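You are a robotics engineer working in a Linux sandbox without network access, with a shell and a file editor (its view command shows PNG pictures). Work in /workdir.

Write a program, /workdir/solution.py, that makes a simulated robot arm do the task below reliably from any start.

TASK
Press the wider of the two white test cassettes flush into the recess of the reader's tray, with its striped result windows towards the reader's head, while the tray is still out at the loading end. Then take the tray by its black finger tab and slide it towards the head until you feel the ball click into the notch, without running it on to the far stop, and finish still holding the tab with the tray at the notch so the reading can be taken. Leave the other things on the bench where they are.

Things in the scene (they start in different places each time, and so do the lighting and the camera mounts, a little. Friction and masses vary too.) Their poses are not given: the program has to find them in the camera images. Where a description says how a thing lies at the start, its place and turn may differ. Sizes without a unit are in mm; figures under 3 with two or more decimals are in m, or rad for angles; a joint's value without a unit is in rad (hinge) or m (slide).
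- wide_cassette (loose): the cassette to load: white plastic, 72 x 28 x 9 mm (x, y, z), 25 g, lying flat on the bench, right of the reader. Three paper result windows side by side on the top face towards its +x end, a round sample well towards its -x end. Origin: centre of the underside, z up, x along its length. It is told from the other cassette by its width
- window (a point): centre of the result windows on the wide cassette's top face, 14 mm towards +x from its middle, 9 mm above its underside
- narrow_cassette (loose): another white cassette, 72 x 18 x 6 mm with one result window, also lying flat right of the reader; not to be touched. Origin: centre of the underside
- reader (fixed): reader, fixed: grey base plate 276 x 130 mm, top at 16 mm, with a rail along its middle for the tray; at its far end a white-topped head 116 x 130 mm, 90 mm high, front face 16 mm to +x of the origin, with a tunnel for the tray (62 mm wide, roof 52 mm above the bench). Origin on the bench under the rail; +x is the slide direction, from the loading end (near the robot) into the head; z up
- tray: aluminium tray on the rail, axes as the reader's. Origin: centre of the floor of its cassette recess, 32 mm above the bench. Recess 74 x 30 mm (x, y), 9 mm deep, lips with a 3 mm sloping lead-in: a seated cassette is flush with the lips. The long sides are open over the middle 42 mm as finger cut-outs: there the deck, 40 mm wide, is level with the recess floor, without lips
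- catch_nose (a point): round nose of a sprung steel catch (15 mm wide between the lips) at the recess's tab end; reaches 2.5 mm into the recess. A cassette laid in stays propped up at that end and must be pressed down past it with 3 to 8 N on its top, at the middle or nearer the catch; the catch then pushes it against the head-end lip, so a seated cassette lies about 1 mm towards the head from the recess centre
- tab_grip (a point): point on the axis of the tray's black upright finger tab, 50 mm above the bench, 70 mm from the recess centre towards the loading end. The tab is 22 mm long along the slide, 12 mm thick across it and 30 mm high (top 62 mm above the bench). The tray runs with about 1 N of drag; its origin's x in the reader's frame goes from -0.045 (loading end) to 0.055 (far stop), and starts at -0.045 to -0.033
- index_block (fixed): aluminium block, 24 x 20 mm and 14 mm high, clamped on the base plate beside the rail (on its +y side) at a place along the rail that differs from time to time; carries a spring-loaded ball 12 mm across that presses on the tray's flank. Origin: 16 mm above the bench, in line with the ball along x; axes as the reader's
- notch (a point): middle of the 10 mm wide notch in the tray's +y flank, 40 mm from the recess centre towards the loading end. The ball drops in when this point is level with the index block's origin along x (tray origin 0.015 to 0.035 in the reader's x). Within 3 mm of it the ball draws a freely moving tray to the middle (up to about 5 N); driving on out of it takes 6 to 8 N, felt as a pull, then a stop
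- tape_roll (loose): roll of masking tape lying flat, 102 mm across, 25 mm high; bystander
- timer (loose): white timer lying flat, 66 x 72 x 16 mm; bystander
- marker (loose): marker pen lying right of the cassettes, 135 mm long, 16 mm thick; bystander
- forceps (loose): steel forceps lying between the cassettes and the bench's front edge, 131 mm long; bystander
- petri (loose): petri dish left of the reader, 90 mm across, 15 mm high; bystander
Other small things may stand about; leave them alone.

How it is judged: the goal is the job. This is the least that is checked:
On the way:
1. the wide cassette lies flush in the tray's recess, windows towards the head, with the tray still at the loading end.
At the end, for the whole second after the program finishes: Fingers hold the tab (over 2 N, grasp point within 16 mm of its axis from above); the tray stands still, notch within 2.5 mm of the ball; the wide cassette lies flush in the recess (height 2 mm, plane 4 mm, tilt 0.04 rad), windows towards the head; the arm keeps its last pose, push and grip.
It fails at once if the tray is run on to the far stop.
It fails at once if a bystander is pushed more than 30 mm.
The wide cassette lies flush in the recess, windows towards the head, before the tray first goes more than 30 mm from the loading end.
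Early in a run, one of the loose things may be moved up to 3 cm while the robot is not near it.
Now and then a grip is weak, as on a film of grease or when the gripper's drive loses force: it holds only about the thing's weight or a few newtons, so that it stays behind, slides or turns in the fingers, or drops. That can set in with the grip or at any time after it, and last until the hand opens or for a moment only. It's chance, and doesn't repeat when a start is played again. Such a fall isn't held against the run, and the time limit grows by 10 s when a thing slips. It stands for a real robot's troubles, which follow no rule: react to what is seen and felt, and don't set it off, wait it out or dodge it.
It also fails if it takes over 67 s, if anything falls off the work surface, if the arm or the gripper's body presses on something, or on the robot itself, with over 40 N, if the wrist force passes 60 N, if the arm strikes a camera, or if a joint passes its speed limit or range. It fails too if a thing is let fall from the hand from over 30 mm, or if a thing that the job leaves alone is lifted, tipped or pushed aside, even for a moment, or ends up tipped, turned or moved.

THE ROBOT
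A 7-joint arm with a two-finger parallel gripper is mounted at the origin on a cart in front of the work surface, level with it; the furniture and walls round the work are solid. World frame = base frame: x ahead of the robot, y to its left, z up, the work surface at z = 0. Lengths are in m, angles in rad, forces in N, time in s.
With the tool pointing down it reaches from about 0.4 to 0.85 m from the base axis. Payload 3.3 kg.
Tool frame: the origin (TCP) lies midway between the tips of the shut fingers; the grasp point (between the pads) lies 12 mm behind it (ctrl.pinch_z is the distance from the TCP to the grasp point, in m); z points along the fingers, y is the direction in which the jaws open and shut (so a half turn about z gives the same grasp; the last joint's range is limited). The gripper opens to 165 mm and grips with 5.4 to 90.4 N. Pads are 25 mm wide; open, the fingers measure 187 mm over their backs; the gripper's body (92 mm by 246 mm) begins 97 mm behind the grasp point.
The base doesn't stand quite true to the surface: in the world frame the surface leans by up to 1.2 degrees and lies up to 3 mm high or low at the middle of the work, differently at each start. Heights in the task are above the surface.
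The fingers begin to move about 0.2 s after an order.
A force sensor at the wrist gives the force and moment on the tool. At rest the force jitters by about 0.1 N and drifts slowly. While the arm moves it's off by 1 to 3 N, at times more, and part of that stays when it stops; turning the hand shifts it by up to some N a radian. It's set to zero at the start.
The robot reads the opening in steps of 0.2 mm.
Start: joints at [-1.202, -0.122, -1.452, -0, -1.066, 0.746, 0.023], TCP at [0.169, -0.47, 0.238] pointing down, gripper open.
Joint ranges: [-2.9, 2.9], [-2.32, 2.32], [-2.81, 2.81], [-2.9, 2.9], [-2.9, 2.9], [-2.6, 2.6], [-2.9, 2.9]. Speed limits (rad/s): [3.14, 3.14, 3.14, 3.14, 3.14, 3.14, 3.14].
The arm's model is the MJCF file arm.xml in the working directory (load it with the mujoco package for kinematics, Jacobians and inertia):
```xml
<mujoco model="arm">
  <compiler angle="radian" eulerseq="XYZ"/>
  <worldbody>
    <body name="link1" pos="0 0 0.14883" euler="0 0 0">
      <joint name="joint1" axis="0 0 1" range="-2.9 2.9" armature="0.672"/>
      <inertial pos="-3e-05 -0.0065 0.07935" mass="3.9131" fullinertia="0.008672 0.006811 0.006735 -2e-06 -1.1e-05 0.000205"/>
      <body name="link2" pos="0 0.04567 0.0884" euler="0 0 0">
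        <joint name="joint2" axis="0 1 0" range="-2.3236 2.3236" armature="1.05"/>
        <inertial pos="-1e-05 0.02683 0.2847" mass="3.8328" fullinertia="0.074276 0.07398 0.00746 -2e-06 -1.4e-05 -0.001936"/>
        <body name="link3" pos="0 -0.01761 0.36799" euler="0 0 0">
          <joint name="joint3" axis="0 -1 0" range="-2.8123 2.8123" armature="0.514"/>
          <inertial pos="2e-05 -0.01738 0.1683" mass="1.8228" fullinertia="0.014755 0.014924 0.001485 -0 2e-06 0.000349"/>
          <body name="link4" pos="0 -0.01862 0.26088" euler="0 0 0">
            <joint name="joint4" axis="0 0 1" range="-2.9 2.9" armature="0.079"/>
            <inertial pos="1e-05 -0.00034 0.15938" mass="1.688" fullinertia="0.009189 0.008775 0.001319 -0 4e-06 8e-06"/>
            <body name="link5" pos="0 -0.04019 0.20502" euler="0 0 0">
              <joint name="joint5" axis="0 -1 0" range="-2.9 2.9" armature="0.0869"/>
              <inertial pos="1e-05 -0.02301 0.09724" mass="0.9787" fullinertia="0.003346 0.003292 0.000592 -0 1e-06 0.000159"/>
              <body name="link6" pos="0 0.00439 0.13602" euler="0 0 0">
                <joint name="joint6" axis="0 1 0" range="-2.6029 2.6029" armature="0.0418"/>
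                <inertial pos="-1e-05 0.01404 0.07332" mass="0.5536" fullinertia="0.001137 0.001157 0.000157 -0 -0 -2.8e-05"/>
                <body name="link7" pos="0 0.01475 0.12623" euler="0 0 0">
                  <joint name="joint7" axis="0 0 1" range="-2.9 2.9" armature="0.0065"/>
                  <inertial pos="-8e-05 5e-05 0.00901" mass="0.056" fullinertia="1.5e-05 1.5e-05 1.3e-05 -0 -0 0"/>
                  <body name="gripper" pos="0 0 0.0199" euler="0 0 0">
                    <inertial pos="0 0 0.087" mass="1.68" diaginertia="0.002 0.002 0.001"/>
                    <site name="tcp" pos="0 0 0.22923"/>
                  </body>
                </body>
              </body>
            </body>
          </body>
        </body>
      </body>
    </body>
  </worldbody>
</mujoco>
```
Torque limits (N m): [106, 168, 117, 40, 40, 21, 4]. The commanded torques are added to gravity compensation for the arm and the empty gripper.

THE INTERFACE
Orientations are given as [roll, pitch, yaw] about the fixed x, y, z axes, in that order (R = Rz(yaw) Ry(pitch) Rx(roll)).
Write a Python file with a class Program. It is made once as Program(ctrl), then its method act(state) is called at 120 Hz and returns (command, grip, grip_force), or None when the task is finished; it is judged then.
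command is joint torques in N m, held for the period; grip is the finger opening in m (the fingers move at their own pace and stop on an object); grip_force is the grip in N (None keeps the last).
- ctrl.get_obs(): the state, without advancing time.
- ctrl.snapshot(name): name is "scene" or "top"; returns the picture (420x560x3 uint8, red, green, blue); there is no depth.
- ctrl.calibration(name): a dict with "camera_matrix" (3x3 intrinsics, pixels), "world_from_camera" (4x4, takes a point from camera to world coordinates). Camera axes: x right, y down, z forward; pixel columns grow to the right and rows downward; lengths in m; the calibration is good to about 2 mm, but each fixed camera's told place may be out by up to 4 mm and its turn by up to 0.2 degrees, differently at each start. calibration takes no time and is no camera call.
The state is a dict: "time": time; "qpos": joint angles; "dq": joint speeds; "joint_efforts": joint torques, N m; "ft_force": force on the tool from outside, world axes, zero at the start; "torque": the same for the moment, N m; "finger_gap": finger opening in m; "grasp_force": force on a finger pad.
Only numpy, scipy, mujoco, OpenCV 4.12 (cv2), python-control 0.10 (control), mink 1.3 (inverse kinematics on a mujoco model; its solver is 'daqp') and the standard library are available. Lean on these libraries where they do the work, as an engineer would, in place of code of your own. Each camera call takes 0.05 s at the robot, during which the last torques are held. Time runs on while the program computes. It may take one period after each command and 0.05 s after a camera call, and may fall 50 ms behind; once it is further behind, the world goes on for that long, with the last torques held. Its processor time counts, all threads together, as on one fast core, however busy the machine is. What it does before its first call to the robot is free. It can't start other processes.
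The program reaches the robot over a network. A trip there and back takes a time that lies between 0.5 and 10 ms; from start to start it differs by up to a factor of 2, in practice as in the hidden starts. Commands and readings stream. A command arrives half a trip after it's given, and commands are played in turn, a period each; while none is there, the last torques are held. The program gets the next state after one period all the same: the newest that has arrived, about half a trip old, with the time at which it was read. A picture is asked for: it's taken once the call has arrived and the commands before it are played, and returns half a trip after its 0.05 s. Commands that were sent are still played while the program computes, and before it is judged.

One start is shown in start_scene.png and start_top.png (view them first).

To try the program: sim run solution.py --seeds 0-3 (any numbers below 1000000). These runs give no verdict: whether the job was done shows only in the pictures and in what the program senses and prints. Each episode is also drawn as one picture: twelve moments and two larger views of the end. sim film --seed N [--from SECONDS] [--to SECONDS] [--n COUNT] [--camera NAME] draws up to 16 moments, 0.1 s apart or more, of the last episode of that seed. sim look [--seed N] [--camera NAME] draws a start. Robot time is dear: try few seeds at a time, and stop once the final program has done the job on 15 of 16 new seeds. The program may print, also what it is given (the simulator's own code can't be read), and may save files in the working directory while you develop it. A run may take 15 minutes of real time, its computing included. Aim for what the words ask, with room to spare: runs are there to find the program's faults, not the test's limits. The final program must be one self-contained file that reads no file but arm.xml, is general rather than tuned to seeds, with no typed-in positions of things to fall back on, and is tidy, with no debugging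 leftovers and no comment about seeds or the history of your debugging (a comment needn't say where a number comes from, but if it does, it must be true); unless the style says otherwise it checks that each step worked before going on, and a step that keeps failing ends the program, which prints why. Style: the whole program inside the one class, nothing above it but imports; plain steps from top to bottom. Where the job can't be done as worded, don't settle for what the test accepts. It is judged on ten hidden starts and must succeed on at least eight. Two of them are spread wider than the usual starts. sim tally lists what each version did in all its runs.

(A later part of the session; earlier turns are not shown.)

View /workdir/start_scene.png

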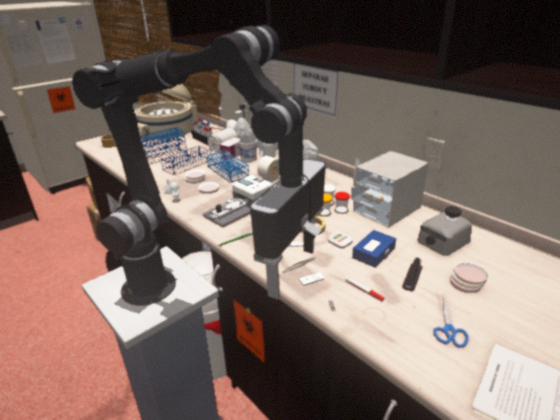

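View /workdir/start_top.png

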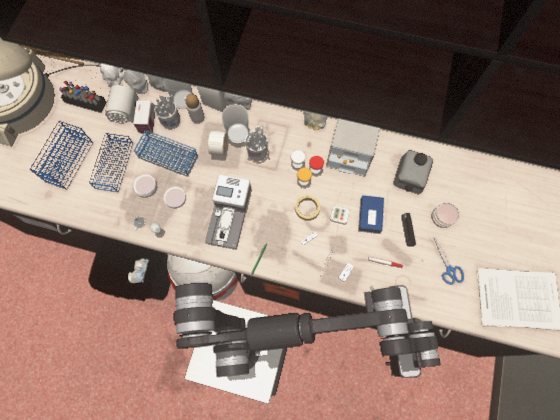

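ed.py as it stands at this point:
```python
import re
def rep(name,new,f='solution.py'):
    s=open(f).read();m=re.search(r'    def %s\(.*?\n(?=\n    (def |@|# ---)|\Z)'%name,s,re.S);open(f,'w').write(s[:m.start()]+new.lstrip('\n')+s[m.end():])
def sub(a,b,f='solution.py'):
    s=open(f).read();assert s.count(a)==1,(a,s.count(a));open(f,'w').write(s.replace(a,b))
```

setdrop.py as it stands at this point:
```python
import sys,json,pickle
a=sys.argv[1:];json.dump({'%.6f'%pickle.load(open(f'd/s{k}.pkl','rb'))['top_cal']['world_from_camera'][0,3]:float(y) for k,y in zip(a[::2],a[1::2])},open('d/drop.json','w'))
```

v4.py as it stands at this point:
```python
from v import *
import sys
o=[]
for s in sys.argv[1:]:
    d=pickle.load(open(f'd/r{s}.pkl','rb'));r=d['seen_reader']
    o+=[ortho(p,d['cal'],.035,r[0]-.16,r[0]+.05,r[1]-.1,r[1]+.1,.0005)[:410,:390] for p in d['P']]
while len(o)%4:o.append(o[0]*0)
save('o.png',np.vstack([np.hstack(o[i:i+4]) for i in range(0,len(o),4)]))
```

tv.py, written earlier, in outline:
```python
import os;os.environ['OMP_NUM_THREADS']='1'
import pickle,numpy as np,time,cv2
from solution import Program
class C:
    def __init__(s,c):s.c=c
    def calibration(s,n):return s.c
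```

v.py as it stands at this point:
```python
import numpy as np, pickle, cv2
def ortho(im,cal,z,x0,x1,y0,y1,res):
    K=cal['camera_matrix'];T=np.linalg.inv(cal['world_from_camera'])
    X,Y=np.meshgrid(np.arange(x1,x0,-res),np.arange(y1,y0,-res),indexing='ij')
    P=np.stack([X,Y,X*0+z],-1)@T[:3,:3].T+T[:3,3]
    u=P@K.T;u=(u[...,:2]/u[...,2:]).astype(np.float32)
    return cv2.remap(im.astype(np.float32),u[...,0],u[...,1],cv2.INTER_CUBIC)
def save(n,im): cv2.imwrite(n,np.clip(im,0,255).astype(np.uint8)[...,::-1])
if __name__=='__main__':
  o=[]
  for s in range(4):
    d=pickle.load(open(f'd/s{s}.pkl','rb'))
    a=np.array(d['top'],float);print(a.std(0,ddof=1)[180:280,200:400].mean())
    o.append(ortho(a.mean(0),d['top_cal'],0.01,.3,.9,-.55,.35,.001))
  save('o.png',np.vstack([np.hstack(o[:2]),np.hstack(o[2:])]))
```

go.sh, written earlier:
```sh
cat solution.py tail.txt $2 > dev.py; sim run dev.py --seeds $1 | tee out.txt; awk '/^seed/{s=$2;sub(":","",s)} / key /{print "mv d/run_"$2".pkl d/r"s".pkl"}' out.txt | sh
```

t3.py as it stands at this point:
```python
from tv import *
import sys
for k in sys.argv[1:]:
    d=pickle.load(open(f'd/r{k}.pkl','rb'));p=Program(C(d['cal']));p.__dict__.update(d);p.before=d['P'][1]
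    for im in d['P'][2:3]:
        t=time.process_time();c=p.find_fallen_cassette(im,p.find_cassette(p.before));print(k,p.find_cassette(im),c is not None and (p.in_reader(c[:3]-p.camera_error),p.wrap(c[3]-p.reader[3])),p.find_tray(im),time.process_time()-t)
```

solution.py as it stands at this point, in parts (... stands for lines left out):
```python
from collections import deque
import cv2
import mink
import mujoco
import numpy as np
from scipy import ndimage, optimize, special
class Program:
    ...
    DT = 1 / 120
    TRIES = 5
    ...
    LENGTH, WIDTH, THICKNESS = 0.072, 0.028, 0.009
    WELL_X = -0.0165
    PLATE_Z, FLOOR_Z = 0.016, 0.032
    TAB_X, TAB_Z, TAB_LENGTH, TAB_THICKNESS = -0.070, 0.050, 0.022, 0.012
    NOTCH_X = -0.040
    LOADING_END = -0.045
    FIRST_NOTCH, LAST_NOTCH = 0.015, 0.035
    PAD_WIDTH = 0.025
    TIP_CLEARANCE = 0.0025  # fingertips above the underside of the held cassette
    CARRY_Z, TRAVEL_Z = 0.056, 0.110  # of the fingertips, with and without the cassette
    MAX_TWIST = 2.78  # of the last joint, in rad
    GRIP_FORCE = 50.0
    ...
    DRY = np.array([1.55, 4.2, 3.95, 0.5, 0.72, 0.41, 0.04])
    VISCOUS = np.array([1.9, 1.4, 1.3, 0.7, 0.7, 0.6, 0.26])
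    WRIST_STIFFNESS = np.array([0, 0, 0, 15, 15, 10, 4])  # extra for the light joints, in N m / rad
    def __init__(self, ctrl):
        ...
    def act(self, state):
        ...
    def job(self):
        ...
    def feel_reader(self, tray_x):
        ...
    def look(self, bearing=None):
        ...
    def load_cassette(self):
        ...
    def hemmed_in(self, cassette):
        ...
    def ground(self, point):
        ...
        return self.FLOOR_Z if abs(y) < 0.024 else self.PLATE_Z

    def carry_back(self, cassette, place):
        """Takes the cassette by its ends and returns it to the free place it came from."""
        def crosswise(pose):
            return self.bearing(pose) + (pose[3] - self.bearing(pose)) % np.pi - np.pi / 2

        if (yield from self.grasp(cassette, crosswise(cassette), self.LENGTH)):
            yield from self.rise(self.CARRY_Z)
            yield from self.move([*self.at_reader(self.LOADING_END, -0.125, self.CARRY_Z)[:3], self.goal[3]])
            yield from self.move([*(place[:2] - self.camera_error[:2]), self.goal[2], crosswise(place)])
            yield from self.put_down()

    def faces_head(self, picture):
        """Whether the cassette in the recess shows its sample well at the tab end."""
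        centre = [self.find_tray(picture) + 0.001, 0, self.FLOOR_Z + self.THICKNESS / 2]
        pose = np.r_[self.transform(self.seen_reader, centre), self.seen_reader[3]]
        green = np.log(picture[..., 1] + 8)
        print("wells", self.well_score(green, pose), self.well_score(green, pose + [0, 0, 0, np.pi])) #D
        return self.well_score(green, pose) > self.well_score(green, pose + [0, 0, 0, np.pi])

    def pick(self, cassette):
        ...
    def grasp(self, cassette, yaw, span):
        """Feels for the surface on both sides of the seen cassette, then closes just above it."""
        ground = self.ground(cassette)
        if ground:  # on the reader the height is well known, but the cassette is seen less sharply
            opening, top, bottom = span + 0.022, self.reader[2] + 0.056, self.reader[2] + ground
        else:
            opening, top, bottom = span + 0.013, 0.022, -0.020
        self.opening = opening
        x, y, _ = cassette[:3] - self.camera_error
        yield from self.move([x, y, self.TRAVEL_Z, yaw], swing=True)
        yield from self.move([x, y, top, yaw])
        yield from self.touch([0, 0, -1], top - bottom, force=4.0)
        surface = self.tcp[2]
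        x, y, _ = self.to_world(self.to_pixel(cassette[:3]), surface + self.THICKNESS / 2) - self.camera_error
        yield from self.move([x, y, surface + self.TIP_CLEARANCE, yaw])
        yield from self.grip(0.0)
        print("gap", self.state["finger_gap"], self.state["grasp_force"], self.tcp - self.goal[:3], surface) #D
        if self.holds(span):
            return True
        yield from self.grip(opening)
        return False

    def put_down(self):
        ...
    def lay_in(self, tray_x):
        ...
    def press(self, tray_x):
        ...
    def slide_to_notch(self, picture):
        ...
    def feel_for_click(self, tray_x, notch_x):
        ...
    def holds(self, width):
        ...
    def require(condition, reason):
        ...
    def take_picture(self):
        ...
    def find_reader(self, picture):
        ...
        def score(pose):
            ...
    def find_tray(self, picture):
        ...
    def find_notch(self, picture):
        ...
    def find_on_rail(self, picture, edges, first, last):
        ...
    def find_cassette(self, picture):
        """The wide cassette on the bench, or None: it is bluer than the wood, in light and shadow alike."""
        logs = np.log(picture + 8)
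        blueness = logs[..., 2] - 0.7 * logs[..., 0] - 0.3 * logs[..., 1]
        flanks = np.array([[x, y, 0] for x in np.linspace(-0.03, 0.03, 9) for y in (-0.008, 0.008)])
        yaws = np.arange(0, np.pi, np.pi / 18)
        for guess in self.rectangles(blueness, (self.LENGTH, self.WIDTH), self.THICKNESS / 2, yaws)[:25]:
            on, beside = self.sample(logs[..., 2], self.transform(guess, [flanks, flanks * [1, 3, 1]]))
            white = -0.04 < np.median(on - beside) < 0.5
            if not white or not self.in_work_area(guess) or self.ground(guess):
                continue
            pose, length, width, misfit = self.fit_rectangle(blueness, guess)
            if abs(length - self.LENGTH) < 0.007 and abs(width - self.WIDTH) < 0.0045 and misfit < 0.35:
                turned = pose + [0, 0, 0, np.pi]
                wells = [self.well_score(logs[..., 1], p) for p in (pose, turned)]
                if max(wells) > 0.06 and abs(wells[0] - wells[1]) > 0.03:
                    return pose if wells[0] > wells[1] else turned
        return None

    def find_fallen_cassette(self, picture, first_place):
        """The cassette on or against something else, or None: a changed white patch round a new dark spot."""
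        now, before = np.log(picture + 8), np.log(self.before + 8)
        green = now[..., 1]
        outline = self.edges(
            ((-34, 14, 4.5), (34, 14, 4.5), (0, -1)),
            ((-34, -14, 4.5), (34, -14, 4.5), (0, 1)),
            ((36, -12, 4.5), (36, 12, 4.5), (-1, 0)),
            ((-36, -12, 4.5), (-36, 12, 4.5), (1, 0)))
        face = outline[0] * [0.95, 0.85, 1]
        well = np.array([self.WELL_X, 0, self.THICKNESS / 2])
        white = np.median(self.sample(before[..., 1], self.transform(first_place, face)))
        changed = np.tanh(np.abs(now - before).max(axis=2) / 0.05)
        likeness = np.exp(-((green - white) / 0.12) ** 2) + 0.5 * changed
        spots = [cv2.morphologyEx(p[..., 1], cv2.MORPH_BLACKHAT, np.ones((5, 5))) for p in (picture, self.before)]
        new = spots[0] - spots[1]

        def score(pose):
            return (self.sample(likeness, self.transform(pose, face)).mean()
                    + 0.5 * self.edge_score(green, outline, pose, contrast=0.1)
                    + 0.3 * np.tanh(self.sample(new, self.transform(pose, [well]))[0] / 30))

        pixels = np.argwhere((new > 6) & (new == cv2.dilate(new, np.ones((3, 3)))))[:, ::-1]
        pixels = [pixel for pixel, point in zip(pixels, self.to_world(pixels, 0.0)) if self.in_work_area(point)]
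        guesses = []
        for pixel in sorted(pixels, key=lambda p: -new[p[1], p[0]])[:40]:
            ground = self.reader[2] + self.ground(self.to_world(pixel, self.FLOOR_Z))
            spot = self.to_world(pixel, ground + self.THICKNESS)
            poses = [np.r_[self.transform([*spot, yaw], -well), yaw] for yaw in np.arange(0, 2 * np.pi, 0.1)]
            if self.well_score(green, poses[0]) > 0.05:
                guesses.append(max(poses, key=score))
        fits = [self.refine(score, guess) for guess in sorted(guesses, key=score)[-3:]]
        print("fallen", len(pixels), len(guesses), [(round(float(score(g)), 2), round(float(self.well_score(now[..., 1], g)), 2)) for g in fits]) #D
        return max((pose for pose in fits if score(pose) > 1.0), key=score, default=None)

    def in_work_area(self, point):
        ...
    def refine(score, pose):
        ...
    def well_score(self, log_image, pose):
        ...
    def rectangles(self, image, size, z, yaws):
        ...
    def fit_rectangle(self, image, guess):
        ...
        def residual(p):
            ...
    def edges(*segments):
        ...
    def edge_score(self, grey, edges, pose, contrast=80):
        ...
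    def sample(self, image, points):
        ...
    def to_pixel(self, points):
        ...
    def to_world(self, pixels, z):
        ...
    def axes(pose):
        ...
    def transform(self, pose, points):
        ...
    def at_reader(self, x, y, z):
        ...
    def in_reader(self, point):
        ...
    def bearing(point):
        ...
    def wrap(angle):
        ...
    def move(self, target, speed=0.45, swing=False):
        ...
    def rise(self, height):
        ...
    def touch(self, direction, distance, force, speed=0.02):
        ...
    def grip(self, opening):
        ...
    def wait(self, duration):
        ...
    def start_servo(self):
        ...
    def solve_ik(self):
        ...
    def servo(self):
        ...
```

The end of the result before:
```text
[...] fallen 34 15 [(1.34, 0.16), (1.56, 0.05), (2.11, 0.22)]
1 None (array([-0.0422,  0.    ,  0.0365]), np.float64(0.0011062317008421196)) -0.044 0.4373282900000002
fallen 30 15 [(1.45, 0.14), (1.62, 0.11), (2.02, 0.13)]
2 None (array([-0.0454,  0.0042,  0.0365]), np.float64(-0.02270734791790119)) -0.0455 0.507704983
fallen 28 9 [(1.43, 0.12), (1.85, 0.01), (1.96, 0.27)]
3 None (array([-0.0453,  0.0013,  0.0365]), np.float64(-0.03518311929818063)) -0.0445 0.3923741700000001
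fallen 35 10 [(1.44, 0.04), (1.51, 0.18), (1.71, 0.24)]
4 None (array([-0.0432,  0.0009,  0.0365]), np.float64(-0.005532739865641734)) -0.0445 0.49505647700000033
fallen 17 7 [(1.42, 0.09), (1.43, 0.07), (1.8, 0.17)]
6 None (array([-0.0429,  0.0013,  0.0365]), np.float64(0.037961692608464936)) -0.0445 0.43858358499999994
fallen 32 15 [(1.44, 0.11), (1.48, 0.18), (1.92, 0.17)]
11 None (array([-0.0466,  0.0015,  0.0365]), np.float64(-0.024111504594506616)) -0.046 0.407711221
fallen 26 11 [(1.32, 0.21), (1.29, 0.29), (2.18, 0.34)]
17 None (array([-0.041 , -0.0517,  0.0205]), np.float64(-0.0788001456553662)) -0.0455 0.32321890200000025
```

```bash
cd /workdir; python3 - <<'E'
from ed import *
sub('score(pose) > 1.0)','score(pose) > 1.2)')
sub('> self.well_score(green, pose + [0, 0, 0, np.pi])\n','> max(0.05, self.well_score(green, pose + [0, 0, 0, np.pi]))\n')
E
cat drop.txt > drop2.txt; cat >> drop2.txt <<'E'
Base3=Program
class Program(Base3):
    """test only: the tab stays behind for a while"""
    f2=None
    def act(s,st):
        r=super().act(st)
        if r is None: return r
        if s.f2 is None and s.on_rail and s.in_reader(s.tcp)[0]>-.064: s.f2=st['time'];print('INJECT tab',s.f2)
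        if s.f2 and st['time']<s.f2+1.2: return r[0],.014,r[2]
        return r
E
python3 setdrop.py 17 -0.11 7 -0.098 10 -0.25
(sh go.sh 17 drop.txt; sh go.sh 7 drop.txt;  sh go.sh 10 drop2.txt) | cut -c1-200; python3 v4.py 17 7
```

View /workdir/o.png

```text
seed 17: ran (49.08 s, 0.82 s of it while the program computed)
  peaks (forces smoothed over 0.04 s; joint_speed as a share of its limit): {'wrist_N': 57.39, 'joint_speed': 0.75}
  printed:
    key 0.003916
    reader [ 0.528   0.0856  0.003  -0.2007] error [-0.0034  0.0019  0.    ] tray -0.03399999999999999
    11.3583 cassette [ 0.5541 -0.1213  0.0045  1.6581] [ 0.0706 -0.1987  0.0015] tray -0.045
    gap 0.027528 49.99823212623596 [ 0.0006  0.0005 -0.0011] 0.00013450794616420847
    INJECT 18.475
    The cassette is not seated yet.
    fallen 26 15 [(1.42, 0.11), (1.41, 0.09), (2.15, 0.23)]
    20.75 cassette [0.4748 0.0441 0.0235 6.0096] [-0.0402 -0.0524  0.0205] tray -0.045
    gap 0.000372 0.0 [ 0.0001  0.0002 -0.0007] 0.09202454852391159
    The cassette is not seated yet.
    fallen 29 15 [(1.44, 0.12), (1.4, 0.09), (2.15, 0.22)]
    27.4917 cassette [0.4749 0.0441 0.0235 6.0078] [-0.04   -0.0524  0.0205] tray -0.045
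    gap 0.000372 0.0 [ 0.0001  0.0003 -0.0007] 0.09204669971256332
    The cassette is not seated yet.
    fallen 25 15 [(1.44, 0.13), (1.4, 0.09), (2.15, 0.22)]
    34.2083 cassette [0.4748 0.0441 0.0235 6.0099] [-0.0401 -0.0524  0.0205] tray -0.045
    gap 0.000372 0.0 [ 0.0001  0.0003 -0.0007] 0.09201354831638581
    The cassette is not seated yet.
    fallen 22 12 [(1.44, 0.13), (1.39, 0.08), (2.15, 0.22)]
    40.8583 cassette [0.4749 0.0441 0.0235 6.0057] [-0.0401 -0.0524  0.0205] tray -0.045
    gap 0.000372 0.0 [ 0.0001  0.0002 -0.0006] 0.09203535642881677
    The cassette is not seated yet.
    Stopped: could not seat the cassette
    end 47.6167
seed 17 drawn, picture: /workdir/pics/film_34_17.png
1 run
seed 7: ran (44.81 s, 0.3 s of it while the program computed)
  peaks (forces smoothed over 0.04 s; joint_speed as a share of its limit): {'wrist_N': 11.5, 'joint_speed': 0.58}
  printed:
    key -0.000072
    reader [0.5799 0.1345 0.0043 0.261 ] error [0.0032 0.0032 0.    ] tray -0.040499999999999994
    11.6417 cassette [ 0.414  -0.064   0.0045  0.5096] [-0.2154 -0.1512  0.0002] tray -0.045
    gap 0.027341999999999998 49.98894810676575 [ 0.0002  0.0005 -0.0009] 0.0001068259987649367
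    INJECT 17.7583
    The cassette is not seated yet.
    fallen 37 23 [(1.46, 0.07), (1.49, 0.08), (1.72, 0.19)]
    21.5667 cassette [0.5434 0.1143 0.0408 0.2385] [-0.0444 -0.0124  0.0365] tray -0.045
    gap 0.02697 49.20571373208077 [ 0.0003  0.0005 -0.0009] 0.036397554951299316
    29.275 placed [0.0002 0.0004 0.0006]
    pressed -0.017 -0.59
    pressed 0.017 -0.15
    wells 0.31032896 -0.0016722679
    35.9083 tray -0.0445 notch 0.027000000000000014
    click 0.02798904817618752 7.02074183246358e-05
    Done: the cassette is seated and the tray is held at the notch.
    end 43.5083
seed 7 drawn, picture: /workdir/pics/film_35_7.png
1 run
seed 10: ran (51.72 s, 0.14 s of it while the program computed)
  peaks (forces smoothed over 0.04 s; joint_speed as a share of its limit): {'wrist_N': 11.07, 'joint_speed': 0.74}
  printed:
    key 0.025850
    reader [ 0.6001  0.1305  0.0023 -0.1294] error [0.0011 0.0042 0.    ] tray -0.039999999999999994
    11.425 cassette [ 0.5159 -0.2863  0.0045  3.759 ] [-0.0302 -0.4285  0.0022] tray -0.045
    gap 0.027528 49.946300983428955 [ 0.0001 -0.0007 -0.0011] 0.00010567194615032638
    INJECT 17.625
    The cassette is not seated yet.
    20.175 cassette [ 0.5409 -0.0059  0.0045  5.9782] [-0.0416 -0.1473  0.0022] tray -0.045
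    gap 0.027528 49.9990975856781 [ 0.0003  0.0005 -0.0013] 0.0015873321613223412
    28.4167 placed [0.0003 0.0002 0.0012]
    pressed -0.017 0.14
    pressed 0.017 -0.33
    wells 0.16713572 0.030011654
    35.0083 tray -0.0445 notch 0.02350000000000001
    INJECT tab 38.9667
    click 0.03808871780870924 6.640934140219954e-05
    The tray is not held at the notch yet.
    46.0333 tray 0.024500000000000063 notch 0.02350000000000001
    click 0.024420315435075203 5.990850916931541e-05
    Done: the cassette is seated and the tray is held at the notch.
    end 50.4167
seed 10 drawn, picture: /workdir/pics/film_36_10.png
1 run
```

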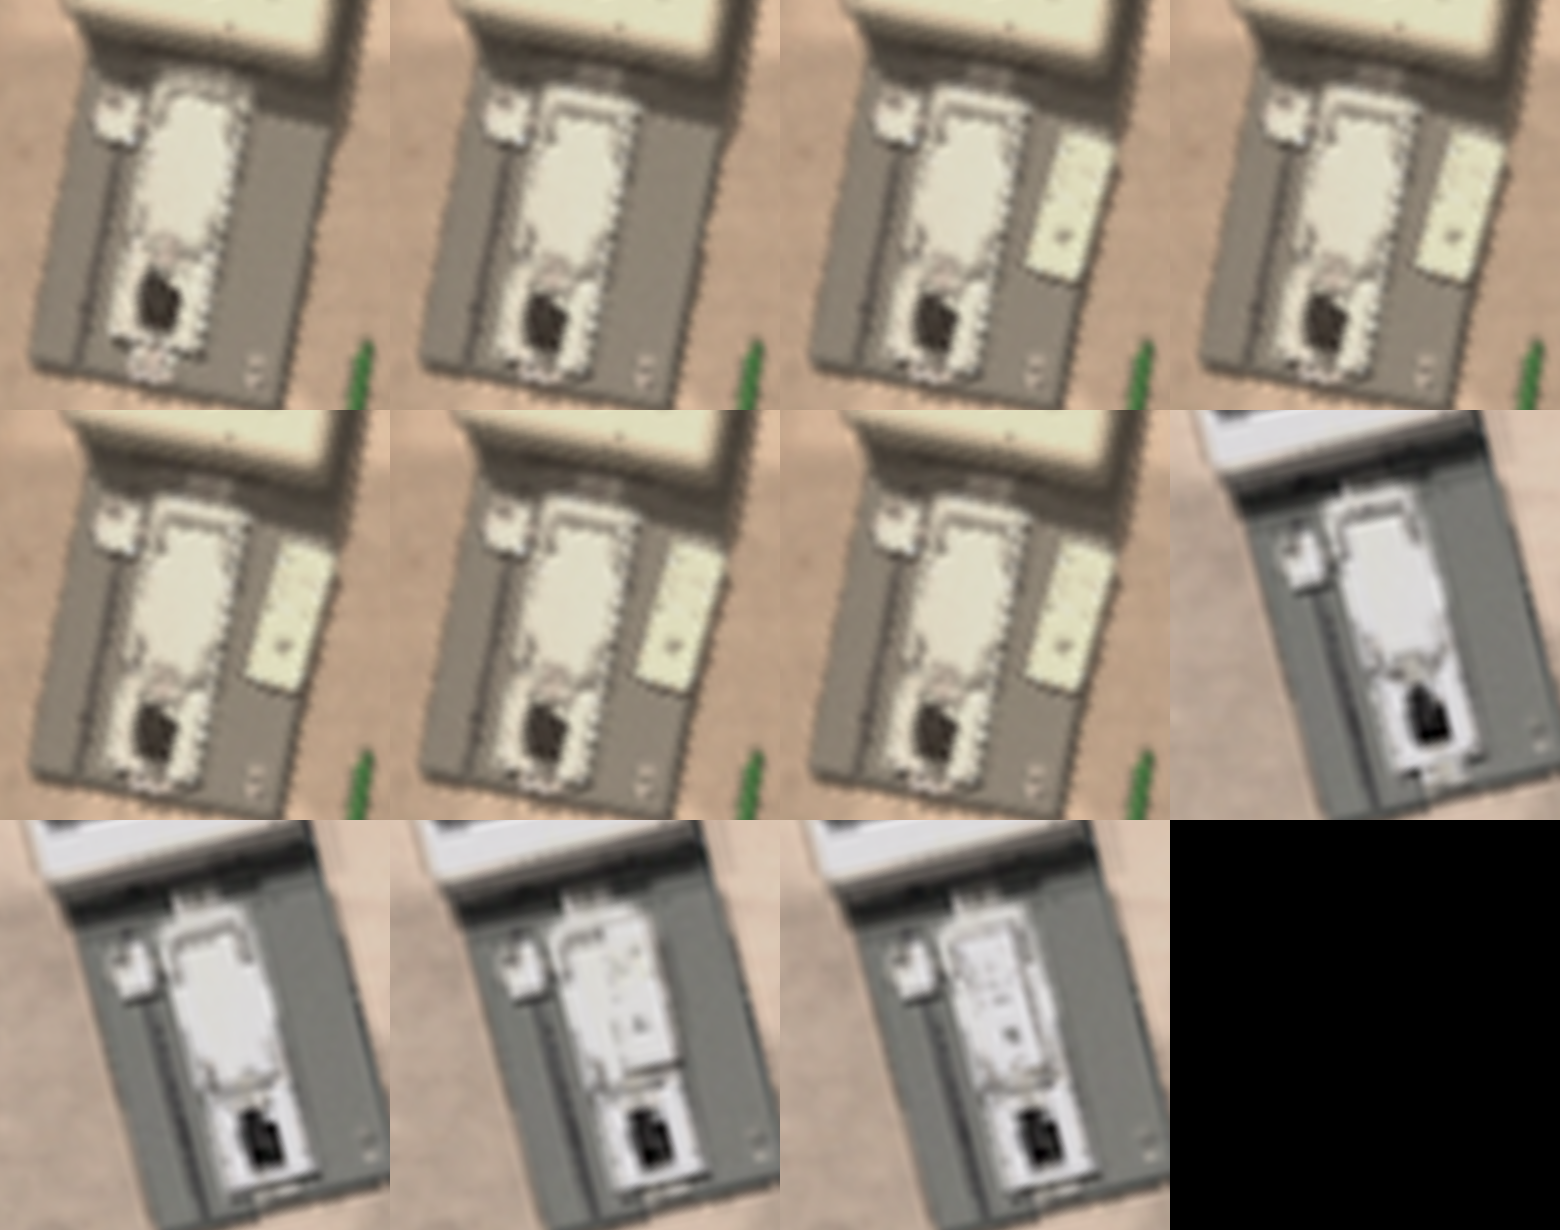

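```bash
cd /workdir; python3 - <<'E'
from ed import *
sub('''        if (yield from self.grasp(cassette, crosswise(cassette), self.LENGTH)):''','''        # The hand stands no further forward than the recess, so that its front finger clears the head.
        excess = max(0.0, self.in_reader(cassette[:3] - self.camera_error)[0] - self.LOADING_END + 0.001)
        aim = cassette - np.r_[excess * self.axes(self.reader)[0], 0]
        if (yield from self.grasp(aim, crosswise(cassette), self.LENGTH)):''')
sub('''        yield from self.move([x, y, top, yaw])
''','''        if self.in_reader(self.goal)[1] < -0.12:
            yield from self.move([x, y, top, yaw])
        elif (yield from self.touch([0, 0, -1], self.TRAVEL_Z - top, force=4.0, speed=0.05)) is not None:
            return False  # a finger has met the head or the tab
''')
E
python3 setdrop.py 17 -0.11 9 -0.119
(sh go.sh 17 drop.txt; sh go.sh 9 drop.txt) | cut -c1-200; python3 v4.py 17 9
```

View /workdir/o.png

```text
seed 17: ran (58.4 s, 0.23 s of it while the program computed)
  peaks (forces smoothed over 0.04 s; joint_speed as a share of its limit): {'wrist_N': 11.65, 'joint_speed': 0.75}
  printed:
    key 0.003916
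    reader [ 0.528   0.0856  0.003  -0.2007] error [-0.0034  0.0019 -0.    ] tray -0.03399999999999999
    11.3583 cassette [ 0.5541 -0.1213  0.0045  1.6582] [ 0.0706 -0.1987  0.0015] tray -0.045
    gap 0.027528 49.998825788497925 [ 0.0005  0.0005 -0.0011] 0.00013564226972895277
    INJECT 18.425
    The cassette is not seated yet.
    fallen 22 14 [(1.39, 0.05), (1.47, 0.12), (2.15, 0.2)]
    20.7 cassette [0.4743 0.0457 0.0235 5.9918] [-0.041  -0.051   0.0205] tray -0.045
    gap 0.071238 49.99678552150726 [ 0.0004  0.0006 -0.0009] 0.019404343705641425
    The cassette is not seated yet.
    34.1917 cassette [ 0.5547 -0.1215  0.0045  4.8059] [ 0.0711 -0.1988  0.0015] tray -0.045
    gap 0.027528 49.998990297317505 [ 0.0003  0.0005 -0.0011] 0.00014834458525822547
    43.2167 placed [0.0001 0.     0.0015]
    pressed -0.017 -0.23
    pressed 0.017 -0.17
    wells 0.24967289 0.0024914742
    49.7583 tray -0.044 notch 0.026000000000000013
    click 0.026654300831404257 4.3090381593920534e-05
    Done: the cassette is seated and the tray is held at the notch.
    end 57.1
seed 17 drawn, picture: /workdir/pics/film_37_17.png
1 run
seed 9: ran (59.36 s, 0.19 s of it while the program computed)
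  peaks (forces smoothed over 0.04 s; joint_speed as a share of its limit): {'wrist_N': 11.19, 'joint_speed': 0.75}
  printed:
    key 0.009371
    reader [ 0.5177  0.162  -0.0014  0.2221] error [ 0.0056  0.0015 -0.    ] tray -0.044
    11.7167 cassette [ 0.6267 -0.1893  0.0045  4.7302] [ 0.0232 -0.3669  0.0059] tray -0.045
    gap 0.027528 49.985734820365906 [ 0.0006  0.0007 -0.0013] -0.000394408145886066
    INJECT 18.325
    The cassette is not seated yet.
    fallen 31 19 [(1.51, 0.22), (1.6, 0.38), (2.13, 0.14)]
    20.6583 cassette [0.4887 0.1145 0.0191 0.2048] [-0.0446 -0.0401  0.0205] tray -0.045
    gap 0.071424 49.99743640422821 [ 0.0001  0.0006 -0.0011] 0.015638180352434833
    The cassette is not seated yet.
    34.6417 cassette [ 0.6282 -0.1898  0.0045  4.7311] [ 0.0245 -0.3677  0.0059] tray -0.045
    gap 0.027528 49.98762845993042 [ 0.0005  0.0008 -0.0013] -0.0004126918357693632
    43.9333 placed [-0.0004 -0.0003  0.0016]
    pressed -0.017 0.2
    pressed 0.017 -0.28
    wells 0.09878445 -0.0025734901
    50.4417 tray -0.045 notch 0.028000000000000014
    click 0.028863999706092963 8.694688412638733e-05
    Done: the cassette is seated and the tray is held at the notch.
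    end 58.0583
seed 9 drawn, picture: /workdir/pics/film_38_9.png
1 run
```

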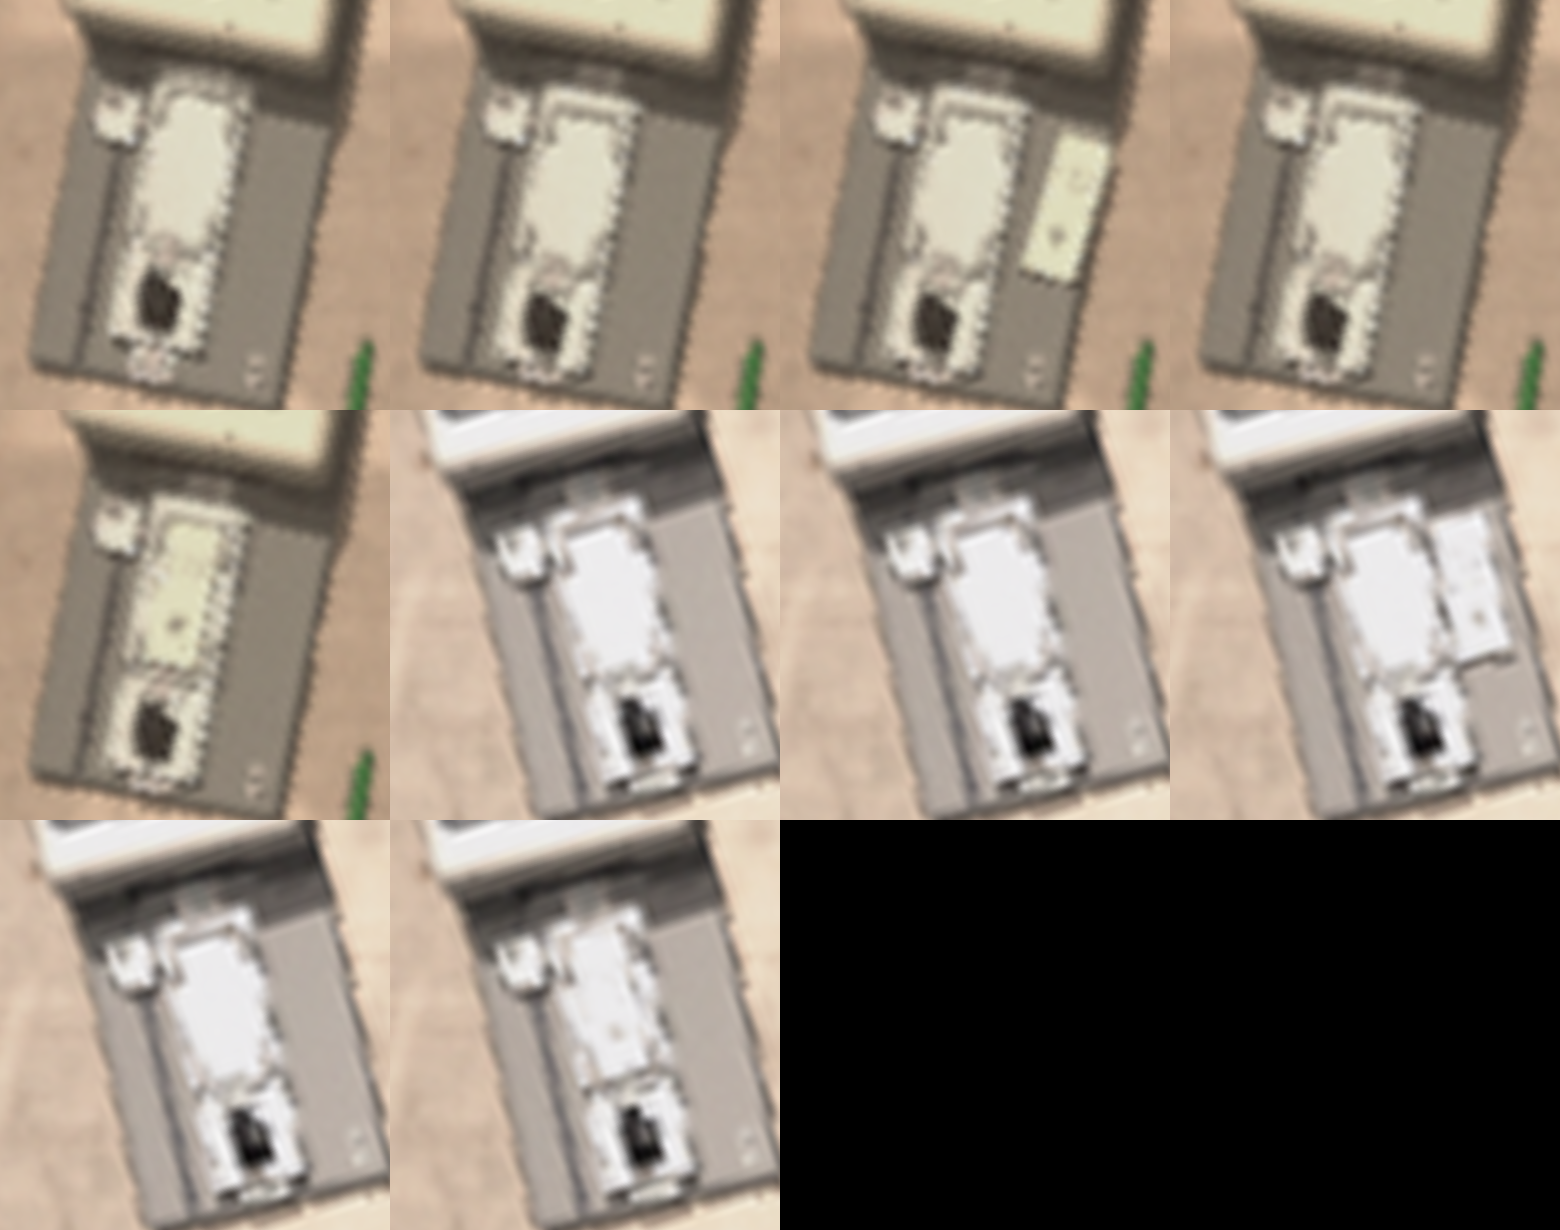

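```bash
cd /workdir; python3 - <<'E'
from ed import *
sub('max(wells) > 0.06','max(wells) > 0.045');sub('> max(0.05, self','> max(0.03, self')
E
(for s in 8 14 16 20; do sh go.sh $s; done) | cut -c1-200 | grep -v -e drawn -e '1 run' -e printed -e key
cat > v6.py <<'E'
from tv import *
from v import save,ortho
import sys
o=[]
for k in sys.argv[1:]:
    d=pickle.load(open(f'd/r{k}.pkl','rb'));p=Program(C(d['cal']));p.__dict__.update(d);b,im=d['P'][1],d['P'][-1];c=p.find_cassette(b)
    g=lambda a:ortho(a,d['cal'],.005,.3,.75,-.5,.1,.0013)
    A=g(b).clip(0,255).astype('u1')
    for s in(1,-1):
        q=p.transform(c,[[-.0125,s*.0205,0],[.0125,s*.0205,0],[.0125,s*.0315,0],[-.0125,s*.0315,0]]);cv2.polylines(A,[np.c_[(.1-q[:,1])/.0013,(.75-q[:,0])/.0013].round().astype(int)],True,(255,0,0))
    o+=[A,128+3*(g(im)-g(b))]
save('o.png',np.vstack([np.hstack(o[i:i+4]) for i in range(0,len(o),4)]))
E
python3 v6.py 8 14 16 20 3 4 11 9
```

View /workdir/o.png

```text
seed 8: ran (49.93 s, 0.12 s of it while the program computed)
  peaks (forces smoothed over 0.04 s; joint_speed as a share of its limit): {'wrist_N': 19.26, 'joint_speed': 0.75}
    reader [ 0.5254  0.2563 -0.0004 -0.0343] error [-0.0005 -0.0007 -0.    ] tray -0.039999999999999994
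    11.7917 cassette [ 0.4346 -0.2256  0.0045  2.7561] [-0.0738 -0.4841  0.0049] tray -0.045
    gap 0.027528 49.97274935245514 [ 0.0006  0.0006 -0.0011] 0.0009046218707140508
    gap 0.027528 49.98409688472748 [ 0.0005  0.0006 -0.0011] 0.0008558540566197537
    29.8333 placed [-0.0001 -0.0003  0.006 ]
    pressed -0.017 2.02
    pressed 0.017 4.53
    pressed -0.017 -0.1
    pressed 0.017 -0.31
    wells 0.18980742 0.0012979507
    40.8333 tray -0.041499999999999995 notch 0.029500000000000016
    click 0.03178414760696816 0.00010941566232964856
    Done: the cassette is seated and the tray is held at the notch.
    end 48.6333
seed 14: ran (35.89 s, 0.19 s of it while the program computed)
  peaks (forces smoothed over 0.04 s; joint_speed as a share of its limit): {'wrist_N': 11.22, 'joint_speed': 0.61}
    reader [ 0.5651  0.0587 -0.0003  0.2599] error [-0.001   0.0048  0.    ] tray -0.03749999999999999
    11.425 cassette [ 0.4528 -0.2581  0.0045  0.8207] [-0.1902 -0.2822  0.0048] tray -0.045
    gap 0.027528 49.927332401275635 [ 0.0006  0.0006 -0.0012] 0.0016417474856926795
    20.425 placed [ 0.0006 -0.0005  0.0014]
    pressed -0.017 -0.38
    pressed 0.017 -0.13
    wells 0.16443396 0.0044083595
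    27.025 tray -0.045 notch 0.026500000000000013
    click 0.028249969180444562 6.253320837212186e-05
    Done: the cassette is seated and the tray is held at the notch.
    end 34.5917
seed 16: ran (36.61 s, 0.13 s of it while the program computed)
  peaks (forces smoothed over 0.04 s; joint_speed as a share of its limit): {'wrist_N': 11.9, 'joint_speed': 0.75}
    reader [ 0.5794  0.1772  0.0011 -0.0074] error [-0.0017 -0.0043  0.    ] tray -0.0445
    11.45 cassette [ 0.488  -0.2201  0.0045  1.5997] [-0.0868 -0.3938  0.0034] tray -0.045
    gap 0.027341999999999998 49.97356116771698 [ 0.0008  0.0004 -0.0006] 0.004609551377961263
    21.1333 placed [ 0.0003 -0.0004  0.002 ]
    pressed -0.017 -0.06
    pressed 0.017 -0.18
    wells 0.19509745 0.014378071
    27.7417 tray -0.0445 notch 0.027000000000000014
    click 0.027696953642294138 6.242343162446112e-05
    Done: the cassette is seated and the tray is held at the notch.
    end 35.3
seed 20: ran (36.33 s, 0.12 s of it while the program computed)
  peaks (forces smoothed over 0.04 s; joint_speed as a share of its limit): {'wrist_N': 11.92, 'joint_speed': 0.62}
    reader [ 0.5258  0.19   -0.0019 -0.1357] error [-0.0012 -0.005  -0.    ] tray -0.03449999999999999
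    12.1917 cassette [ 0.455  -0.2369  0.0045  0.1609] [-0.0119 -0.4274  0.0064] tray -0.045
    gap 0.027341999999999998 49.99480426311493 [ 0.0006  0.0006 -0.0009] 0.003357484918328685
    21.2167 placed [ 0.0009 -0.0001  0.0017]
    pressed -0.017 -0.6
    pressed 0.017 -0.18
    wells 0.26842308 0.059393883
    27.8167 tray -0.045 notch 0.02200000000000001
    click 0.023291516376548187 5.209746366212599e-05
    Done: the cassette is seated and the tray is held at the notch.
    end 35.0167
```

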